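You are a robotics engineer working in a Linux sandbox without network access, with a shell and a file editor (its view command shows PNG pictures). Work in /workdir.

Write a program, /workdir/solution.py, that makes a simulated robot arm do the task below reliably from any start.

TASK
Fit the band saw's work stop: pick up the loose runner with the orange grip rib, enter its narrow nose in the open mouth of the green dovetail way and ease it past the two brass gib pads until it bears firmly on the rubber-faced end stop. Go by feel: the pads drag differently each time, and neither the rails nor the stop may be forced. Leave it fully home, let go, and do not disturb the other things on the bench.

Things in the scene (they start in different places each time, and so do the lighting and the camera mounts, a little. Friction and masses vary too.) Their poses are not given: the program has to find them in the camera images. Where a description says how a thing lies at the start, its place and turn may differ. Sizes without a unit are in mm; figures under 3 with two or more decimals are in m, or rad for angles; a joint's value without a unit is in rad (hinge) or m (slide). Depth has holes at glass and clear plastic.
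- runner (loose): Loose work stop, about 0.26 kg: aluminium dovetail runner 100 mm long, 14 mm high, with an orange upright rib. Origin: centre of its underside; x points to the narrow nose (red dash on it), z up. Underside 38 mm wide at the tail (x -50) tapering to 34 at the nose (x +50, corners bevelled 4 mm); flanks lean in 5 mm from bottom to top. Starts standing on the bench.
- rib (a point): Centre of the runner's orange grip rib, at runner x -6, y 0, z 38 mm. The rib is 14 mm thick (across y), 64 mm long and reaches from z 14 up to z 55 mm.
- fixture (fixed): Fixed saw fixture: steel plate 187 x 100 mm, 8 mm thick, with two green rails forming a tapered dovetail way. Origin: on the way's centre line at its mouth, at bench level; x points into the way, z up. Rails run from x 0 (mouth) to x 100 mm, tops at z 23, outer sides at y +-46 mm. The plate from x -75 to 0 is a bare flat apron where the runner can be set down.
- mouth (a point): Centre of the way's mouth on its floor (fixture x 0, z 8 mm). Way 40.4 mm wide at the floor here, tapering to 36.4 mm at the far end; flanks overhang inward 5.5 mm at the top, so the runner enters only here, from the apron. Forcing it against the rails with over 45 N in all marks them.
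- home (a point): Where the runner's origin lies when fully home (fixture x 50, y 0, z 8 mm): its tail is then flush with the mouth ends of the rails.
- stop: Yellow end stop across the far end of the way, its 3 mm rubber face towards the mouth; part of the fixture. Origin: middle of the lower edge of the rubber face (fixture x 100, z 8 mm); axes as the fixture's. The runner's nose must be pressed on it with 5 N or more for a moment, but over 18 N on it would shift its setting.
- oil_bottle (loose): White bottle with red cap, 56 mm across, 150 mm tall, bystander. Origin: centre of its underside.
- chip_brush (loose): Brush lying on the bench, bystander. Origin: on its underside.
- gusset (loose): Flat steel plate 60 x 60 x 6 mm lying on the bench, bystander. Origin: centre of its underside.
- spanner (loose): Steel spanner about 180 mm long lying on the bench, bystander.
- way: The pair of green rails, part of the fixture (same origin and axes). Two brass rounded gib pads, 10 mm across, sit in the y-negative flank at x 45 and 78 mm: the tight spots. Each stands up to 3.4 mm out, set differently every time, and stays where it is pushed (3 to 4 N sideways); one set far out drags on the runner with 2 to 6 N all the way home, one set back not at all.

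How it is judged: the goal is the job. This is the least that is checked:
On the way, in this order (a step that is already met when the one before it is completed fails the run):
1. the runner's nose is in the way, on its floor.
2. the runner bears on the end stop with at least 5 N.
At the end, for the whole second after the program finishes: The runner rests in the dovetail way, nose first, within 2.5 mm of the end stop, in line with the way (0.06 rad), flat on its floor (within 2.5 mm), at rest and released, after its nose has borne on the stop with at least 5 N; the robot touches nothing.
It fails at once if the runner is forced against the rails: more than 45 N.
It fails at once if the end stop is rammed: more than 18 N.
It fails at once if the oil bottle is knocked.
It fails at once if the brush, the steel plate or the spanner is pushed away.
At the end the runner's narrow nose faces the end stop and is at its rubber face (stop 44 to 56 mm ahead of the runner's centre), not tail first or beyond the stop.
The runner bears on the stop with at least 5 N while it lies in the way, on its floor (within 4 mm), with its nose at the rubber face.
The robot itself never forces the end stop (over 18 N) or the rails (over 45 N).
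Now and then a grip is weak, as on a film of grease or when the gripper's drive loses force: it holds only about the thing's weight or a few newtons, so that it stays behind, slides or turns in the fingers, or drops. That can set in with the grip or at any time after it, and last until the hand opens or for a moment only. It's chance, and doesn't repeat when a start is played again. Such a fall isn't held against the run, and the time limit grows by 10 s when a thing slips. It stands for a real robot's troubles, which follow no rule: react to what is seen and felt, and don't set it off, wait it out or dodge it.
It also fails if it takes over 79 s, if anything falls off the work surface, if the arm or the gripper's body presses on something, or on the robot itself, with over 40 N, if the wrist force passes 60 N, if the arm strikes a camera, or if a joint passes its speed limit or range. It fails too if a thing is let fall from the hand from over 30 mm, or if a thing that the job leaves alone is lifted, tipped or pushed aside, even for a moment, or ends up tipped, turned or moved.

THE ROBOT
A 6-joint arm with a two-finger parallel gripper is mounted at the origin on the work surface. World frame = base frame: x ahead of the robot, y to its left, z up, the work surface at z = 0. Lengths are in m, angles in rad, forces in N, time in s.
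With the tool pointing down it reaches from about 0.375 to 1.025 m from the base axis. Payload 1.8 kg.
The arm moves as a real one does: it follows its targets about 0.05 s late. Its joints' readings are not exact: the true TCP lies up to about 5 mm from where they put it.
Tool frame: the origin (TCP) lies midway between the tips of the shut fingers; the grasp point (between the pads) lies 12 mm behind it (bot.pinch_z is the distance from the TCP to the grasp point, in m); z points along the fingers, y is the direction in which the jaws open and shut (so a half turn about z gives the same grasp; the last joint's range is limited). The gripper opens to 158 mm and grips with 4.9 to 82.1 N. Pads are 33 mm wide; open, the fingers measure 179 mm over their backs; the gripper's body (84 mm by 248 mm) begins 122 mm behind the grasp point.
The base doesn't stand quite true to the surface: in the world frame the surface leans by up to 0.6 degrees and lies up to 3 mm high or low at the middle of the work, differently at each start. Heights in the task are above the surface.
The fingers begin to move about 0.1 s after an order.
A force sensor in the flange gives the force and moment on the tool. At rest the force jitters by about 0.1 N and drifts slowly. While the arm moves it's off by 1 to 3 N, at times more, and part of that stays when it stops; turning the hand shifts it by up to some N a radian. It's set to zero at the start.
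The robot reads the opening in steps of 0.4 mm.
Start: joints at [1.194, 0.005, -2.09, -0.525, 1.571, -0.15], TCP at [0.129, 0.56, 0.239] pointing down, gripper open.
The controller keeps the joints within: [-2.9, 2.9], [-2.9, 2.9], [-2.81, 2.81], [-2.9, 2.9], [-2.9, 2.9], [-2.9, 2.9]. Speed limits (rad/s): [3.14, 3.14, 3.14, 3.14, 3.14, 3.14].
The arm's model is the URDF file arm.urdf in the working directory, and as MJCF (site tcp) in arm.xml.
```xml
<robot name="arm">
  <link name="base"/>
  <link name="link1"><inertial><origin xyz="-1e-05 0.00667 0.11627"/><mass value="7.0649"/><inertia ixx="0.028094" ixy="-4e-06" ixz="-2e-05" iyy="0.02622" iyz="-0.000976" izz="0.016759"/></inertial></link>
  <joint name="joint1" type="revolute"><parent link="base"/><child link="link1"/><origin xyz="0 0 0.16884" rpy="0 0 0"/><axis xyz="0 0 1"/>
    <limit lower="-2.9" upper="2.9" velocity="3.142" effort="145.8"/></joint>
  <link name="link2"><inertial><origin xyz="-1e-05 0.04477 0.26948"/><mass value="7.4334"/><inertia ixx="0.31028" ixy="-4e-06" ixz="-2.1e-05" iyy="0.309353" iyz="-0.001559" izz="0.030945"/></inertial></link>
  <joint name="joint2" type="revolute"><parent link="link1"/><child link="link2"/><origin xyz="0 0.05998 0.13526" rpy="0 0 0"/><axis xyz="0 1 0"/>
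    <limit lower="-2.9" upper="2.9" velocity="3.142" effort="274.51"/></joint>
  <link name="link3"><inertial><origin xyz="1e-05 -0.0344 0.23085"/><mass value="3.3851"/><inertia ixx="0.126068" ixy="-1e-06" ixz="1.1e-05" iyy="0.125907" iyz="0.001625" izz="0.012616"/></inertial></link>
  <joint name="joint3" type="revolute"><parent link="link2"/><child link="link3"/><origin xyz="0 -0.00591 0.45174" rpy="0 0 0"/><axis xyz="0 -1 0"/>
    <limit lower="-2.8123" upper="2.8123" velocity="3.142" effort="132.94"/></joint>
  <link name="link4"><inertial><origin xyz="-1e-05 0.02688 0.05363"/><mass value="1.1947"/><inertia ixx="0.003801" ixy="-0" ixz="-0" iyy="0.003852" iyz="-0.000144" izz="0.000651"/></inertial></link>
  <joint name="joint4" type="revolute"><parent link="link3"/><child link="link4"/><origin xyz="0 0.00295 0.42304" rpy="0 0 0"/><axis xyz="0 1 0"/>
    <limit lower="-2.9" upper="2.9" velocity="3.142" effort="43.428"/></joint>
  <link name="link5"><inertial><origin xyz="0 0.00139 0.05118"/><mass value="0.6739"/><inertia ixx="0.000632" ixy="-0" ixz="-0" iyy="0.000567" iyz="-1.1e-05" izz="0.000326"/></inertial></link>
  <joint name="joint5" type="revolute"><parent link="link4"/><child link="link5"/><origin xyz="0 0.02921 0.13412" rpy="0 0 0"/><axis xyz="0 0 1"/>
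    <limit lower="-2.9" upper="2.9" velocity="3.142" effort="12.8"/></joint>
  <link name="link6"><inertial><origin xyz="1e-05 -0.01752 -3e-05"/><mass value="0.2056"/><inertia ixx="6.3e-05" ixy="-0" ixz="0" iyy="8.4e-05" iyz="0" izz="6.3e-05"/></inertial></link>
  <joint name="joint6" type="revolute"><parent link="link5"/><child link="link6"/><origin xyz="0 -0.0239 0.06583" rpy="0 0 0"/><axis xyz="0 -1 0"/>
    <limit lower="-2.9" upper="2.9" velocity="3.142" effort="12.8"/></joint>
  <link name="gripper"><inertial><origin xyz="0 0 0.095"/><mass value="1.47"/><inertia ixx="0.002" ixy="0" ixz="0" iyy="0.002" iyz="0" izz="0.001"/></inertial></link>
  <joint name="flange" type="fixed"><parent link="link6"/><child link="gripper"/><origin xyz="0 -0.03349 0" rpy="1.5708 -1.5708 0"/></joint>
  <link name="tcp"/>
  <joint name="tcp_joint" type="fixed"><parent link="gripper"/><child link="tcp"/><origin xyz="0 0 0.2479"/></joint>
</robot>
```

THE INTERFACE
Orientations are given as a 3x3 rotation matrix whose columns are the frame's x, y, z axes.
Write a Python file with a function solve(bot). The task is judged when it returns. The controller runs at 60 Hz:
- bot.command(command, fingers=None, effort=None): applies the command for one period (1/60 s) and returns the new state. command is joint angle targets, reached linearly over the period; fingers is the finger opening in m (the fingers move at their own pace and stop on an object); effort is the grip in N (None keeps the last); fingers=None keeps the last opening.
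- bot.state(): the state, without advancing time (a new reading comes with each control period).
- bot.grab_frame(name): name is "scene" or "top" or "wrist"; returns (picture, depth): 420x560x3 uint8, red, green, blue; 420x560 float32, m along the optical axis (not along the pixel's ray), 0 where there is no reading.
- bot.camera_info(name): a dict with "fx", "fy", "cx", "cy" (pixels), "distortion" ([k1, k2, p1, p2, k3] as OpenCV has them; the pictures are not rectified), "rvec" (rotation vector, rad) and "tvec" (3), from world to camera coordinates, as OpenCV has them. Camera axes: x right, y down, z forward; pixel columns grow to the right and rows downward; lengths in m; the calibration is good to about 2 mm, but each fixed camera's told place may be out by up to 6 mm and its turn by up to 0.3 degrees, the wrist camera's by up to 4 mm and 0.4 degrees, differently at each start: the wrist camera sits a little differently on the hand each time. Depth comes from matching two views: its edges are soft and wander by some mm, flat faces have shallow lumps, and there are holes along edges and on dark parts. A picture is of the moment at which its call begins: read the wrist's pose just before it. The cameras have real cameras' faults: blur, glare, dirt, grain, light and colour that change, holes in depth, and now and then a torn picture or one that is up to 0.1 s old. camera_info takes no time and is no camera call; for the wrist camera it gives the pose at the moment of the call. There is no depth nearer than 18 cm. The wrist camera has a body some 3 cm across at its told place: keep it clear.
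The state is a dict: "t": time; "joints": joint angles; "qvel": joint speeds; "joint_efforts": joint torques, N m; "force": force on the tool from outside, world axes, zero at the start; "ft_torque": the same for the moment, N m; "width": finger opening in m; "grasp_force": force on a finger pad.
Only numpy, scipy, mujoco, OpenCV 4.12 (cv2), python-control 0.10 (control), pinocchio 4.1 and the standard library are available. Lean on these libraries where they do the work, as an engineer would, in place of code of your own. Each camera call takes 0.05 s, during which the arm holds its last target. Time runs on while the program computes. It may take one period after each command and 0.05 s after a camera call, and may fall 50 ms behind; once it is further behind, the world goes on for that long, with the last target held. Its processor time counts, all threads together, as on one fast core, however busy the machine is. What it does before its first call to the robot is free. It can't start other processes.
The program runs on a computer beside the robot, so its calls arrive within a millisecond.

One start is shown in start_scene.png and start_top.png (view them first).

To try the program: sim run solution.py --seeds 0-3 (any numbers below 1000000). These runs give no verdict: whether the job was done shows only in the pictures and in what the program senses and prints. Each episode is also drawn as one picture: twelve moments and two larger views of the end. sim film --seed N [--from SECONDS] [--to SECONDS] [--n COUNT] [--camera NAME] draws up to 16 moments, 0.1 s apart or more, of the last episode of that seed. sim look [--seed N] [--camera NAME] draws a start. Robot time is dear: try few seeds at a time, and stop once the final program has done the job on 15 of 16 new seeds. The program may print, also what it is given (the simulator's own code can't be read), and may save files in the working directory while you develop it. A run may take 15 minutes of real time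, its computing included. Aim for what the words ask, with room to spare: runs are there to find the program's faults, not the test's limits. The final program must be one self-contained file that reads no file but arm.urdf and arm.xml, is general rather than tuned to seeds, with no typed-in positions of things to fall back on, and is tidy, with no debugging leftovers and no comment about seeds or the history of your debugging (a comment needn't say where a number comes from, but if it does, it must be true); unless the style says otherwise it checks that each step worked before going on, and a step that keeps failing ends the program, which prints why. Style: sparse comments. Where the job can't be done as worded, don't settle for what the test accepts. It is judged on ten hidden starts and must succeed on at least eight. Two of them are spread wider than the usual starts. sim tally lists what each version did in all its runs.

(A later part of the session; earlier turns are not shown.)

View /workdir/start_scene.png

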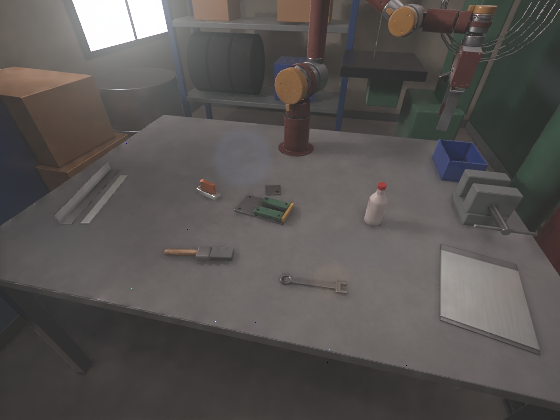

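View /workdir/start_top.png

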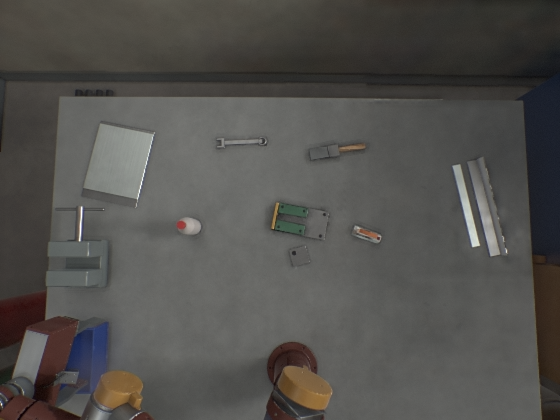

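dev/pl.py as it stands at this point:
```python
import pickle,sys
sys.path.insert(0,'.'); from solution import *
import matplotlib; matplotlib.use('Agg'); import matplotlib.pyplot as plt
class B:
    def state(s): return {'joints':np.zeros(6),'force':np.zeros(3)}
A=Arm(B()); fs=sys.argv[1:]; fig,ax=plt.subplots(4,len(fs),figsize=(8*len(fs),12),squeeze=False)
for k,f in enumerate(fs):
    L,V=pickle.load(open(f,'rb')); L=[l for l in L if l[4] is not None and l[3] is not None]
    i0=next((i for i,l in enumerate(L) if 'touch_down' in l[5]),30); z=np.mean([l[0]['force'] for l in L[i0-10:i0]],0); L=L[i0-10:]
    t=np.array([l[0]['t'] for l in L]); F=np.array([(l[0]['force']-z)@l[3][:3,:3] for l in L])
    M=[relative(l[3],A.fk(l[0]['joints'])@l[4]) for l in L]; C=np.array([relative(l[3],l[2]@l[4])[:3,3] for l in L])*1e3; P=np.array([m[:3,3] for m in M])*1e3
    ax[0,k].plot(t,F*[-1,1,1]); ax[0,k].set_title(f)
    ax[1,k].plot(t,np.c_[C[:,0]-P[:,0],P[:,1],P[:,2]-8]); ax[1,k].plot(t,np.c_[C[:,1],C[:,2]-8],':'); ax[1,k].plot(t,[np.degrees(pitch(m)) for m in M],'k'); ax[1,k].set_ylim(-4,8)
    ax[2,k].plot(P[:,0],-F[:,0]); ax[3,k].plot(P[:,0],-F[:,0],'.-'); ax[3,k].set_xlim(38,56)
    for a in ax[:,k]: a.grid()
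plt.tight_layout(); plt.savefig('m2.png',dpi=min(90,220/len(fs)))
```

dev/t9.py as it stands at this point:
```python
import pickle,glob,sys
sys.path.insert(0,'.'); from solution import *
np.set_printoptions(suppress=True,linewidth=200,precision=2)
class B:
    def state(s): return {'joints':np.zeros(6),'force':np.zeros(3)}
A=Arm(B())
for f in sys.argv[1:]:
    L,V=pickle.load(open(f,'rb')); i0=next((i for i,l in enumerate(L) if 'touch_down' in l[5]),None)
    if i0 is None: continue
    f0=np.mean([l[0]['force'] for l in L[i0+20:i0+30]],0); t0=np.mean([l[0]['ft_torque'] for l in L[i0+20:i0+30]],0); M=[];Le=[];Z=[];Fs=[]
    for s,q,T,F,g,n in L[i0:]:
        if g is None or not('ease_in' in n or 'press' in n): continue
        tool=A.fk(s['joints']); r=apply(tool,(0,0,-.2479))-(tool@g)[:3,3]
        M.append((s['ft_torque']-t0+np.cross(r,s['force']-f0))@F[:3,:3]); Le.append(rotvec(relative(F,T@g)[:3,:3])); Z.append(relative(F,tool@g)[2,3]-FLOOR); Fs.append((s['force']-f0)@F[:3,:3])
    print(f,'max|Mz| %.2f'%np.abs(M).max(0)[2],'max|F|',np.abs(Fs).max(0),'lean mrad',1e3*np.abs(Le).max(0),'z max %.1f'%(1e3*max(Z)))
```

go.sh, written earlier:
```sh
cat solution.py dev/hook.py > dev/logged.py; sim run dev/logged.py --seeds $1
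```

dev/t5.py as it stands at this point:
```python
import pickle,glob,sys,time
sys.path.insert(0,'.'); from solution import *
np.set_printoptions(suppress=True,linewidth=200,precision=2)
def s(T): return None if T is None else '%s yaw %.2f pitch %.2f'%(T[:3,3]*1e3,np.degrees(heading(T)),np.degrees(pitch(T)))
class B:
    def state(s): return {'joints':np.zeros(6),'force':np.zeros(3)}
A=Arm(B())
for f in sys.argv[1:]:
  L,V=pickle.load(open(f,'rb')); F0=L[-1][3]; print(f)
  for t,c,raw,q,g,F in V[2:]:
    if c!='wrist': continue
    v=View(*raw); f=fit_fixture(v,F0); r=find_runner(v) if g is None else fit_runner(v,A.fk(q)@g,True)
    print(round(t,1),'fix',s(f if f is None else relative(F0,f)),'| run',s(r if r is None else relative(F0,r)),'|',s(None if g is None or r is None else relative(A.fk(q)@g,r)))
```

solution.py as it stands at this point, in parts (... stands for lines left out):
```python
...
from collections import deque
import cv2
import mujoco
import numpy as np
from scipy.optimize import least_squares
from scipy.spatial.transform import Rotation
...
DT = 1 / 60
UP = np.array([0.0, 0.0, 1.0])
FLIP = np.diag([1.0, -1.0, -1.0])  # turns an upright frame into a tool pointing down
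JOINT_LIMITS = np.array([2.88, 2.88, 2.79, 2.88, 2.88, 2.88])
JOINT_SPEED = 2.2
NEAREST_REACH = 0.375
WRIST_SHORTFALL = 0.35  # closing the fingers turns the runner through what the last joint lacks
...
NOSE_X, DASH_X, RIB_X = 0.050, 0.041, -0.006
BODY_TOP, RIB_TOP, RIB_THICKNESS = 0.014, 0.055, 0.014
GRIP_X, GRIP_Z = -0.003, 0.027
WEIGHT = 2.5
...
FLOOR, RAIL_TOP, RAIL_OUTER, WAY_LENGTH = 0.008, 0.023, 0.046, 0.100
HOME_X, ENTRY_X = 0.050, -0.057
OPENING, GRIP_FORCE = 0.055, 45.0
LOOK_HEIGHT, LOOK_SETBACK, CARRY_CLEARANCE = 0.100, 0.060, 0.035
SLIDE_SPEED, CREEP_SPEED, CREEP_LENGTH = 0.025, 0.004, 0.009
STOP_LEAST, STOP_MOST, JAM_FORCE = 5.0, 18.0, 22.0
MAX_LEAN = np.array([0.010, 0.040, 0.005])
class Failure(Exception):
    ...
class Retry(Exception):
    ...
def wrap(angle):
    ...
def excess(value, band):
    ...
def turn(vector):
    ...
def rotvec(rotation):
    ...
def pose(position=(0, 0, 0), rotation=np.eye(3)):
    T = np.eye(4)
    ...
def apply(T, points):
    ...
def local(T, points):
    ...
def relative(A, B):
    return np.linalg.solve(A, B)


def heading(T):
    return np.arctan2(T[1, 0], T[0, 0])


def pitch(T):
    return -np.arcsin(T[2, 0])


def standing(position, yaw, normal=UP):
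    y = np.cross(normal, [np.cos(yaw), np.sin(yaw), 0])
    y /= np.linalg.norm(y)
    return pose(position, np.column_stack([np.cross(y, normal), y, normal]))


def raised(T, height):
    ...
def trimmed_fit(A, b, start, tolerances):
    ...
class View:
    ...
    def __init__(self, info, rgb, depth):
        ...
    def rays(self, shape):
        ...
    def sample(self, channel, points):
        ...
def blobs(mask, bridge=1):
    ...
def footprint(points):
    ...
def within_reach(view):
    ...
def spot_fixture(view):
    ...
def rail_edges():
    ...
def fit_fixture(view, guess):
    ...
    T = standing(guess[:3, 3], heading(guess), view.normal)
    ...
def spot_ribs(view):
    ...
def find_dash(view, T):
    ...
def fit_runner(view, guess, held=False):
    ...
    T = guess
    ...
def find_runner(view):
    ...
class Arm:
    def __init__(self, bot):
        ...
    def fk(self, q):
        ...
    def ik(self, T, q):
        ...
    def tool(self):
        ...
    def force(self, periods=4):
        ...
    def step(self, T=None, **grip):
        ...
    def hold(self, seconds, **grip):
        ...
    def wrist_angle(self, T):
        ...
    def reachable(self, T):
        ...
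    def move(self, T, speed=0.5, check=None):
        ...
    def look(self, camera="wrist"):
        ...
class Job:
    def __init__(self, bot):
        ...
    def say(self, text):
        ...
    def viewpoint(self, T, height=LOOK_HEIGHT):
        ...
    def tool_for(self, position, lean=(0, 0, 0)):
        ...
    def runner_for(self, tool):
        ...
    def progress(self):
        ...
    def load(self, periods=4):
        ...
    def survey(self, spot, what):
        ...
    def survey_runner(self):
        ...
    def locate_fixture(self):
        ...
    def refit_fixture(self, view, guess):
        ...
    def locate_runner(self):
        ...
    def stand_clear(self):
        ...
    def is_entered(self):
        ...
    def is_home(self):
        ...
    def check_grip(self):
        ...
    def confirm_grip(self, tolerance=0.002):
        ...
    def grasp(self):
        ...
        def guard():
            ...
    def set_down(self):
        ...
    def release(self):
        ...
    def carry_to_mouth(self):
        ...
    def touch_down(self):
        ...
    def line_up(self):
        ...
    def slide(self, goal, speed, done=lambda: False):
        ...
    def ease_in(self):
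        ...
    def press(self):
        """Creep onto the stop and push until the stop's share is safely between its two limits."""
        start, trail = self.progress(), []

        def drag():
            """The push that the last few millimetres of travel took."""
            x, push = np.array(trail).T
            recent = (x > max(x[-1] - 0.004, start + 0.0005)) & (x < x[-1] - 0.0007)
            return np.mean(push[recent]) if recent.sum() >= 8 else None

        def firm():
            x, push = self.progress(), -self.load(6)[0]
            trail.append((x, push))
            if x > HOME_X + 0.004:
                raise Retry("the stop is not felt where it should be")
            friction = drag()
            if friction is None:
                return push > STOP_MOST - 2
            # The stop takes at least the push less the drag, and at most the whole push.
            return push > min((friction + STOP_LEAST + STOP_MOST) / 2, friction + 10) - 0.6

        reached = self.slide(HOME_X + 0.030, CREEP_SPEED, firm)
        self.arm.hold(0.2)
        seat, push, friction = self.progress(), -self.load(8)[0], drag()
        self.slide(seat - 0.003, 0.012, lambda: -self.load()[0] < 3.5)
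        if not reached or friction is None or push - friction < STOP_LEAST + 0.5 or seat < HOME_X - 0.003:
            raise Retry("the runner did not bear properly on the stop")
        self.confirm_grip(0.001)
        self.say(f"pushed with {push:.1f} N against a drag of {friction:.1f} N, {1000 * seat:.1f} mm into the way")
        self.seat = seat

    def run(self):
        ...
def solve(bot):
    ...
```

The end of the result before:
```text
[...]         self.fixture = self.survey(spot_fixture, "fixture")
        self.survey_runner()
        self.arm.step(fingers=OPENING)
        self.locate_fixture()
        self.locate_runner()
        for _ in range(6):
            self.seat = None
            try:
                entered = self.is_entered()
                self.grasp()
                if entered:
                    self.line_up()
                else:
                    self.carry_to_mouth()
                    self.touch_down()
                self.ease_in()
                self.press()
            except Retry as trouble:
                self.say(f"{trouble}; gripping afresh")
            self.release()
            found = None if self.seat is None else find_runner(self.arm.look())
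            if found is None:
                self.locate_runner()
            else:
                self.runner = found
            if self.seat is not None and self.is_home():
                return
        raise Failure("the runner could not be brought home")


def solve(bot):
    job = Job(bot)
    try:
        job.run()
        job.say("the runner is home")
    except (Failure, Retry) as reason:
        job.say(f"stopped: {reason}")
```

```bash
cd /workdir; python3 - <<'E'
exec(open('dev/ed.py').read())
rep('''def pitch(T):
    return -np.arcsin(T[2, 0])


''','')
rep('''            """The push that the last few millimetres of travel took."""
            x, push = np.array(trail).T
            recent = (x > max(x[-1] - 0.004, start + 0.0005)) & (x < x[-1] - 0.0007)
''','''            """The push that the last few millimetres of travel before the stop took."""
            x, push = np.array(trail).T
            end = min(x[-1] - 0.0007, HOME_X - 0.0015)
            recent = (x > max(end - 0.003, start + 0.0005)) & (x < end)
''')
rep("{1000 * seat:.1f} mm into the way","at x = {1000 * seat:.1f} mm")
save()
E
for s in $(seq 20 39); do sim look --seed $s --camera top; done > looks.txt; python3 - <<'E'
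import cv2,numpy as np
ims=[]
for s,l in zip(range(20,40),open('looks.txt')):
    im=cv2.resize(cv2.imread(l.split()[-1])[130:390,160:440],None,fx=1.4,fy=1.4,interpolation=cv2.INTER_CUBIC); cv2.putText(im,str(s),(5,25),0,.8,(0,255,255),2); ims.append(im)
cv2.imwrite('m.png',np.vstack([np.hstack(ims[i:i+5]) for i in range(0,20,5)]))
E
```

View /workdir/m.png

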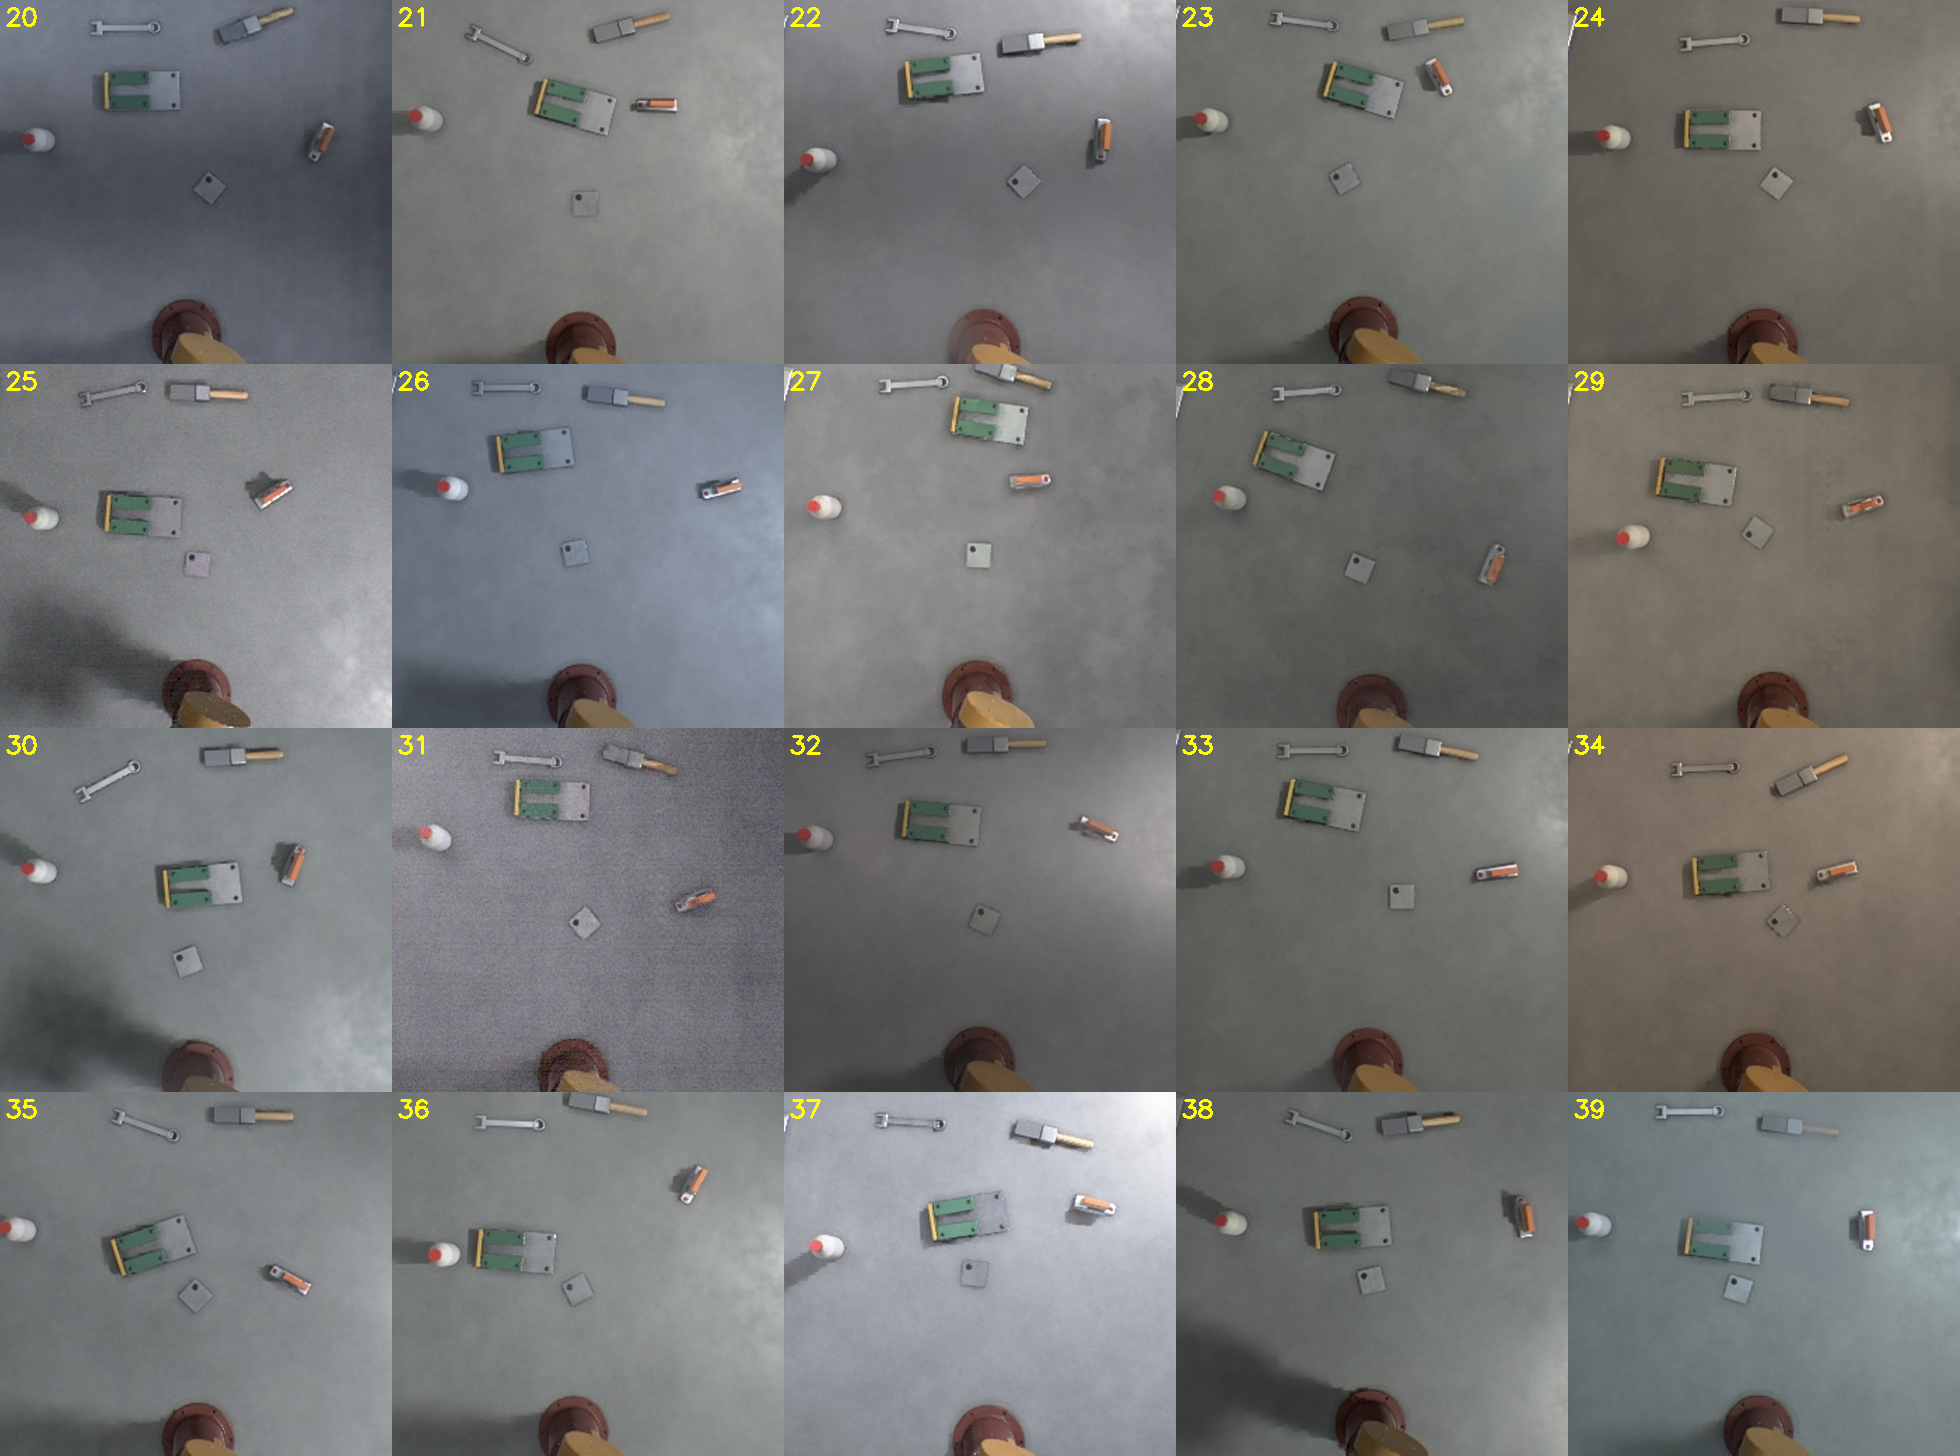

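```bash
cd /workdir; sim run solution.py --seeds 20,27,31,36
```

```text
seed 20: ran (34.48 s)
  peaks (forces smoothed over 0.04 s; joint_speed as a share of its limit): {'wrist_N': 13.12, 'joint_speed': 0.7}
  printed:
    [ 31.8 s] pushed with 11.6 N against a drag of 1.8 N, at x = 49.6 mm
    [ 33.0 s] released -0.1 mm from the stop, -0.2 mm off the floor, -0.006 rad out of line
    [ 33.0 s] the runner is home
seed 27: ran (30.85 s)
  peaks (forces smoothed over 0.04 s; joint_speed as a share of its limit): {'wrist_N': 11.57, 'joint_speed': 0.7}
  printed:
    [ 28.2 s] pushed with 9.2 N against a drag of -0.5 N, at x = 50.6 mm
    [ 29.4 s] released -0.4 mm from the stop, -0.4 mm off the floor, -0.003 rad out of line
    [ 29.4 s] the runner is home
seed 31: ran (31.3 s)
  peaks (forces smoothed over 0.04 s; joint_speed as a share of its limit): {'wrist_N': 13.22, 'joint_speed': 0.65}
  printed:
    [ 28.6 s] pushed with 11.3 N against a drag of 1.4 N, at x = 49.0 mm
    [ 29.9 s] released 0.4 mm from the stop, -0.6 mm off the floor, 0.037 rad out of line
    [ 29.9 s] the runner is home
seed 36: ran (29.3 s)
  peaks (forces smoothed over 0.04 s; joint_speed as a share of its limit): {'wrist_N': 18.56, 'joint_speed': 0.7}
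  printed:
    [ 26.6 s] pushed with 10.9 N against a drag of 1.1 N, at x = 48.5 mm
    [ 27.9 s] released -0.6 mm from the stop, -1.2 mm off the floor, -0.003 rad out of line
    [ 27.9 s] the runner is home
seed 20 drawn, picture: /workdir/pics/film_25_20.png
seed 27 drawn, picture: /workdir/pics/film_25_27.png
seed 31 drawn, picture: /workdir/pics/film_25_31.png
seed 36 drawn, picture: /workdir/pics/film_25_36.png
4 run
```

```bash
cd /workdir; sh dev/go.sh 31,36 | tee o.txt; F=$(grep -o 'data/r_.*pkl' o.txt); python3 dev/pl.py $F; python3 dev/t5.py $F; python3 dev/t9.py $F; python3 - $F <<'E'
import pickle,sys,numpy as np,cv2
rows=[]
for f in sys.argv[1:]:
    L,V=pickle.load(open(f,'rb')); n=[np.linalg.norm(l[0]['force']) for l in L]; i=np.argmax(n); print(L[i][0]['t'],L[i][0]['force'],L[i][5],'q6',min(l[0]['joints'][5] for l in L),max(l[0]['joints'][5] for l in L))
    rows.append(np.hstack([v[2][1][20:330,130:430,::-1] for v in (V[2],V[4],V[5],V[8],V[-1])]))
cv2.imwrite('m.png',np.vstack(rows))
E
```

View /workdir/m.png

View /workdir/m2.png

```text
seed 31: ran (30.26 s, 0.23 s of it while the program computed)
  peaks (forces smoothed over 0.04 s; joint_speed as a share of its limit): {'wrist_N': 12.58, 'joint_speed': 0.66}
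  printed:
    [ 27.6 s] pushed with 10.6 N against a drag of 0.9 N, at x = 49.3 mm
    [ 28.8 s] released -0.3 mm from the stop, -0.6 mm off the floor, 0.020 rad out of line
    [ 28.8 s] the runner is home
    data/r_1875742.pkl
seed 36: ran (29.41 s, 0.11 s of it while the program computed)
  peaks (forces smoothed over 0.04 s; joint_speed as a share of its limit): {'wrist_N': 18.56, 'joint_speed': 0.7}
  printed:
    [ 26.6 s] pushed with 10.9 N against a drag of 1.1 N, at x = 48.5 mm
    [ 27.9 s] released -0.6 mm from the stop, -1.2 mm off the floor, -0.003 rad out of line
    [ 27.9 s] the runner is home
    data/r_1875414.pkl
seed 31 drawn, picture: /workdir/pics/film_27_31.png
seed 36 drawn, picture: /workdir/pics/film_27_36.png
2 run
data/r_1875742.pkl
data/r_1875742.pkl max|Mz| 0.38 max|F| [11.4   7.06 11.13] lean mrad [ 7.01 15.85  1.87] z max 2.4
data/r_1875414.pkl max|Mz| 0.34 max|F| [11.62  9.63 13.42] lean mrad [ 2.68 15.4   1.02] z max 0.3
26.725 [  3.23208238 -11.23663732   3.52486436] ['slide', 'press', 'run', 'solve', 'solve'] q6 -2.7441197766180916 -0.15046228359378047
26.5 [  9.08029574  -0.84496121 -16.64857541] ['hold', 'look', 'look', 'confirm_grip', 'press'] q6 -2.8606363312123118 -0.15047642904383418
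Traceback (most recent call last):
  File "/workdir/dev/pl.py", line 13, in <module>
    ax[1,k].plot(t,np.c_[C[:,0]-P[:,0],P[:,1],P[:,2]-8]); ax[1,k].plot(t,np.c_[C[:,1],C[:,2]-8],':'); ax[1,k].plot(t,[np.degrees(pitch(m)) for m in M],'k'); ax[1,k].set_ylim(-4,8)
                                                                                                                                 ^^^^^
NameError: name 'pitch' is not defined
Traceback (most recent call last):
  File "/workdir/dev/t5.py", line 13, in <module>
    print(round(t,1),'fix',s(f if f is None else relative(F0,f)),'| run',s(r if r is None else relative(F0,r)),'|',s(None if g is None or r is None else relative(A.fk(q)@g,r)))
                           ~^^^^^^^^^^^^^^^^^^^^^^^^^^^^^^^^^^^^
  File "/workdir/dev/t5.py", line 4, in s
    def s(T): return None if T is None else '%s yaw %.2f pitch %.2f'%(T[:3,3]*1e3,np.degrees(heading(T)),np.degrees(pitch(T)))
                                                                                                                    ^^^^^
NameError: name 'pitch' is not defined
```

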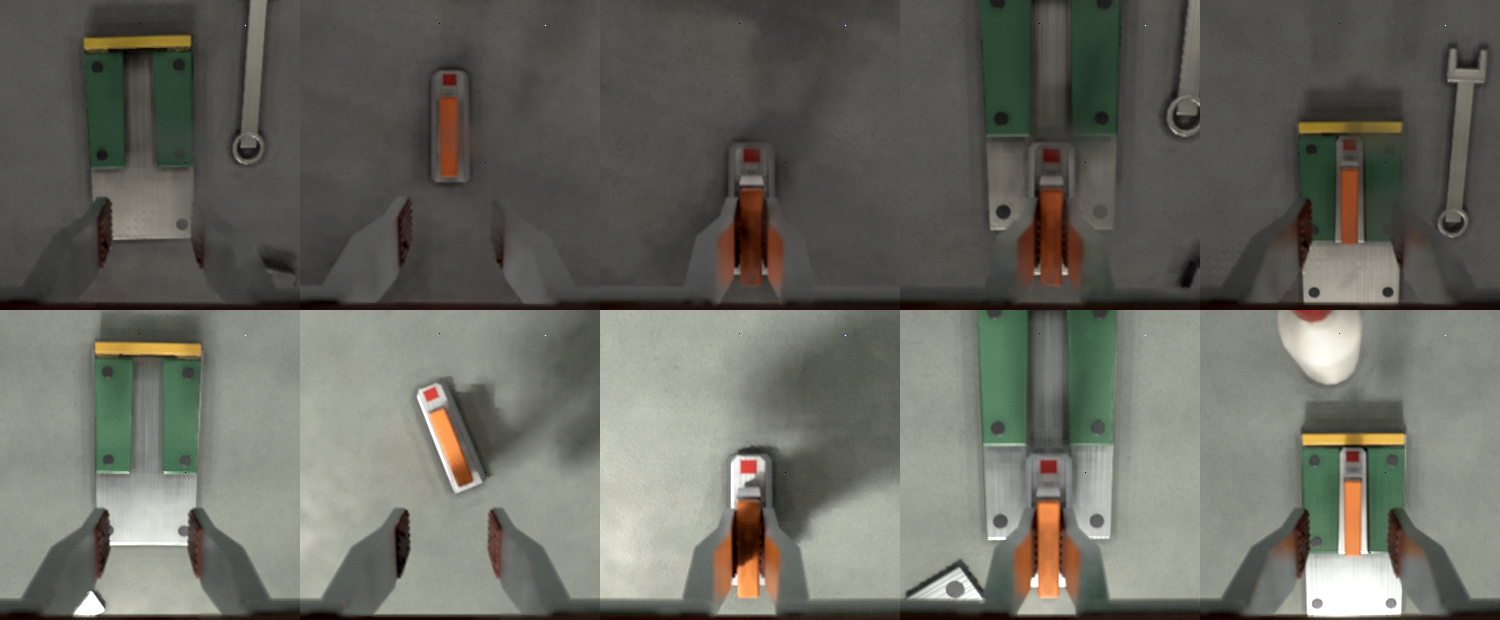

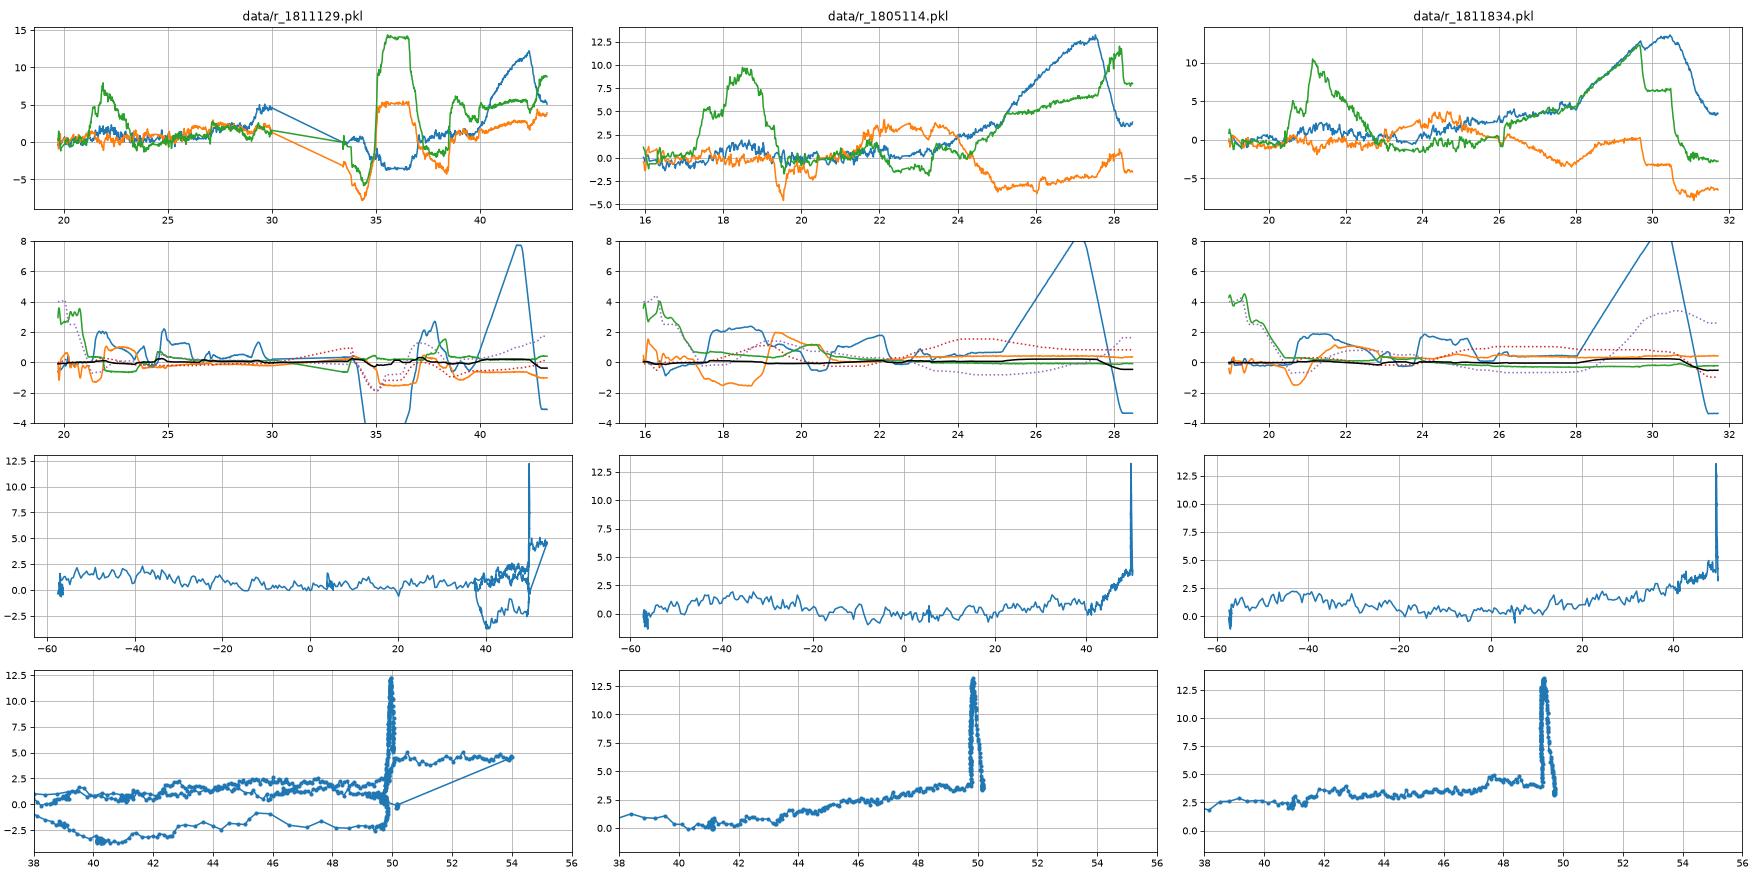

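```bash
cd /workdir; sed -i 's/from solution import \*/from solution import *; pitch=lambda T:-np.arcsin(T[2,0])/' dev/pl.py dev/t5.py; F=$(grep -o 'data/r_.*pkl' o.txt); sed -i 's/set_ylim(-4,8)/set_ylim(-4,6)/' dev/pl.py; python3 dev/pl.py $F; python3 dev/t5.py $F
```

View /workdir/m2.png

```text
data/r_1875742.pkl
4.6 fix [-0.69 -0.33 -0.42] yaw -0.04 pitch 0.03 | run None | None
6.9 fix None | run [-349.3   239.83    1.96] yaw 21.91 pitch 0.11 | None
7.6 fix None | run [-348.28  240.52    2.02] yaw 22.59 pitch 0.02 | None
9.7 fix None | run [-347.32  237.54    2.01] yaw 22.60 pitch -0.08 | [ 0.18 -2.69 -0.5 ] yaw -0.00 pitch -0.16
10.7 fix None | run [-345.87  238.69   38.45] yaw 22.59 pitch -0.22 | [ 0.   -0.03 -0.02] yaw 0.00 pitch 0.03
14.3 fix [ 0.92 -0.12  0.04] yaw 0.03 pitch -0.00 | run [-58.03  -0.05  34.5 ] yaw -0.06 pitch -0.15 | [-0.1   0.14 -0.02] yaw -0.00 pitch -0.19
15.1 fix [-0.  0.  0.] yaw -0.00 pitch -0.00 | run [-55.9   -0.09  10.52] yaw 0.04 pitch -0.04 | [ 0.01 -0.02  0.  ] yaw -0.00 pitch -0.02
19.6 fix [-0.59  0.15 -0.42] yaw 0.04 pitch 0.01 | run [6.07 1.31 8.67] yaw 0.07 pitch 0.04 | [ 0.01 -0.13 -0.03] yaw 0.00 pitch 0.14
21.7 fix [-1.43 -0.18 -0.43] yaw 0.06 pitch 0.06 | run [41.21 -0.24  8.91] yaw 0.08 pitch -0.10 | [-0.04  0.21 -0.04] yaw -0.00 pitch 0.10
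27.6 fix [-2.27 -0.02 -0.45] yaw 0.15 pitch 0.06 | run [49.2   0.83  7.38] yaw 0.15 pitch 0.01 | [-0.51 -0.18  0.07] yaw -0.00 pitch 0.42
28.8 fix [-0.44 -0.22 -0.31] yaw 0.09 pitch 0.03 | run [49.65  0.11  7.44] yaw 1.15 pitch 0.01 | None
data/r_1875414.pkl
3.7 fix [-0.73 -0.15 -0.61] yaw 0.17 pitch 0.06 | run None | None
6.3 fix None | run [-410.63 -200.06    5.32] yaw 65.10 pitch 0.48 | None
7.3 fix None | run [-411.11 -199.25    5.  ] yaw 64.92 pitch 0.18 | None
9.4 fix None | run [-409.5  -201.18    4.89] yaw 44.55 pitch -0.19 | [-0.41 -0.79  0.25] yaw 0.00 pitch -0.34
10.3 fix None | run [-409.05 -200.34   41.89] yaw 44.55 pitch 0.02 | [ 0.03 -0.07  0.  ] yaw 0.00 pitch 0.16
14.3 fix [-0.6  -0.09  0.07] yaw 0.10 pitch 0.02 | run [-57.9   -0.33  34.51] yaw 0.16 pitch 0.12 | [-0.13  0.09  0.02] yaw -0.00 pitch 0.06
15.1 fix [ 0. -0. -0.] yaw 0.00 pitch 0.00 | run [-57.25  -0.78  12.91] yaw 0.11 pitch -0.09 | [ 0.08 -0.    0.05] yaw 0.00 pitch -0.08
19.6 fix [-1.62 -0.8  -0.52] yaw 0.46 pitch 0.08 | run [ 5.09 -0.06  7.91] yaw 0.01 pitch -0.09 | [ 0.04 -0.03 -0.03] yaw -0.00 pitch -0.07
21.7 fix [-2.51 -1.05 -0.87] yaw 0.56 pitch 0.11 | run [41.08  0.18  7.01] yaw 0.01 pitch -0.01 | [-0.1   0.03 -0.  ] yaw -0.00 pitch 0.06
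26.6 fix [-2.47 -1.02 -0.89] yaw 0.50 pitch 0.12 | run [48.59  0.1   7.61] yaw 0.00 pitch -0.61 | [-0.03 -0.13 -0.  ] yaw 0.00 pitch 0.08
27.9 fix [-1.5  -0.39 -1.13] yaw 0.41 pitch 0.11 | run [49.1   0.6   6.84] yaw -0.20 pitch 0.10 | None
```

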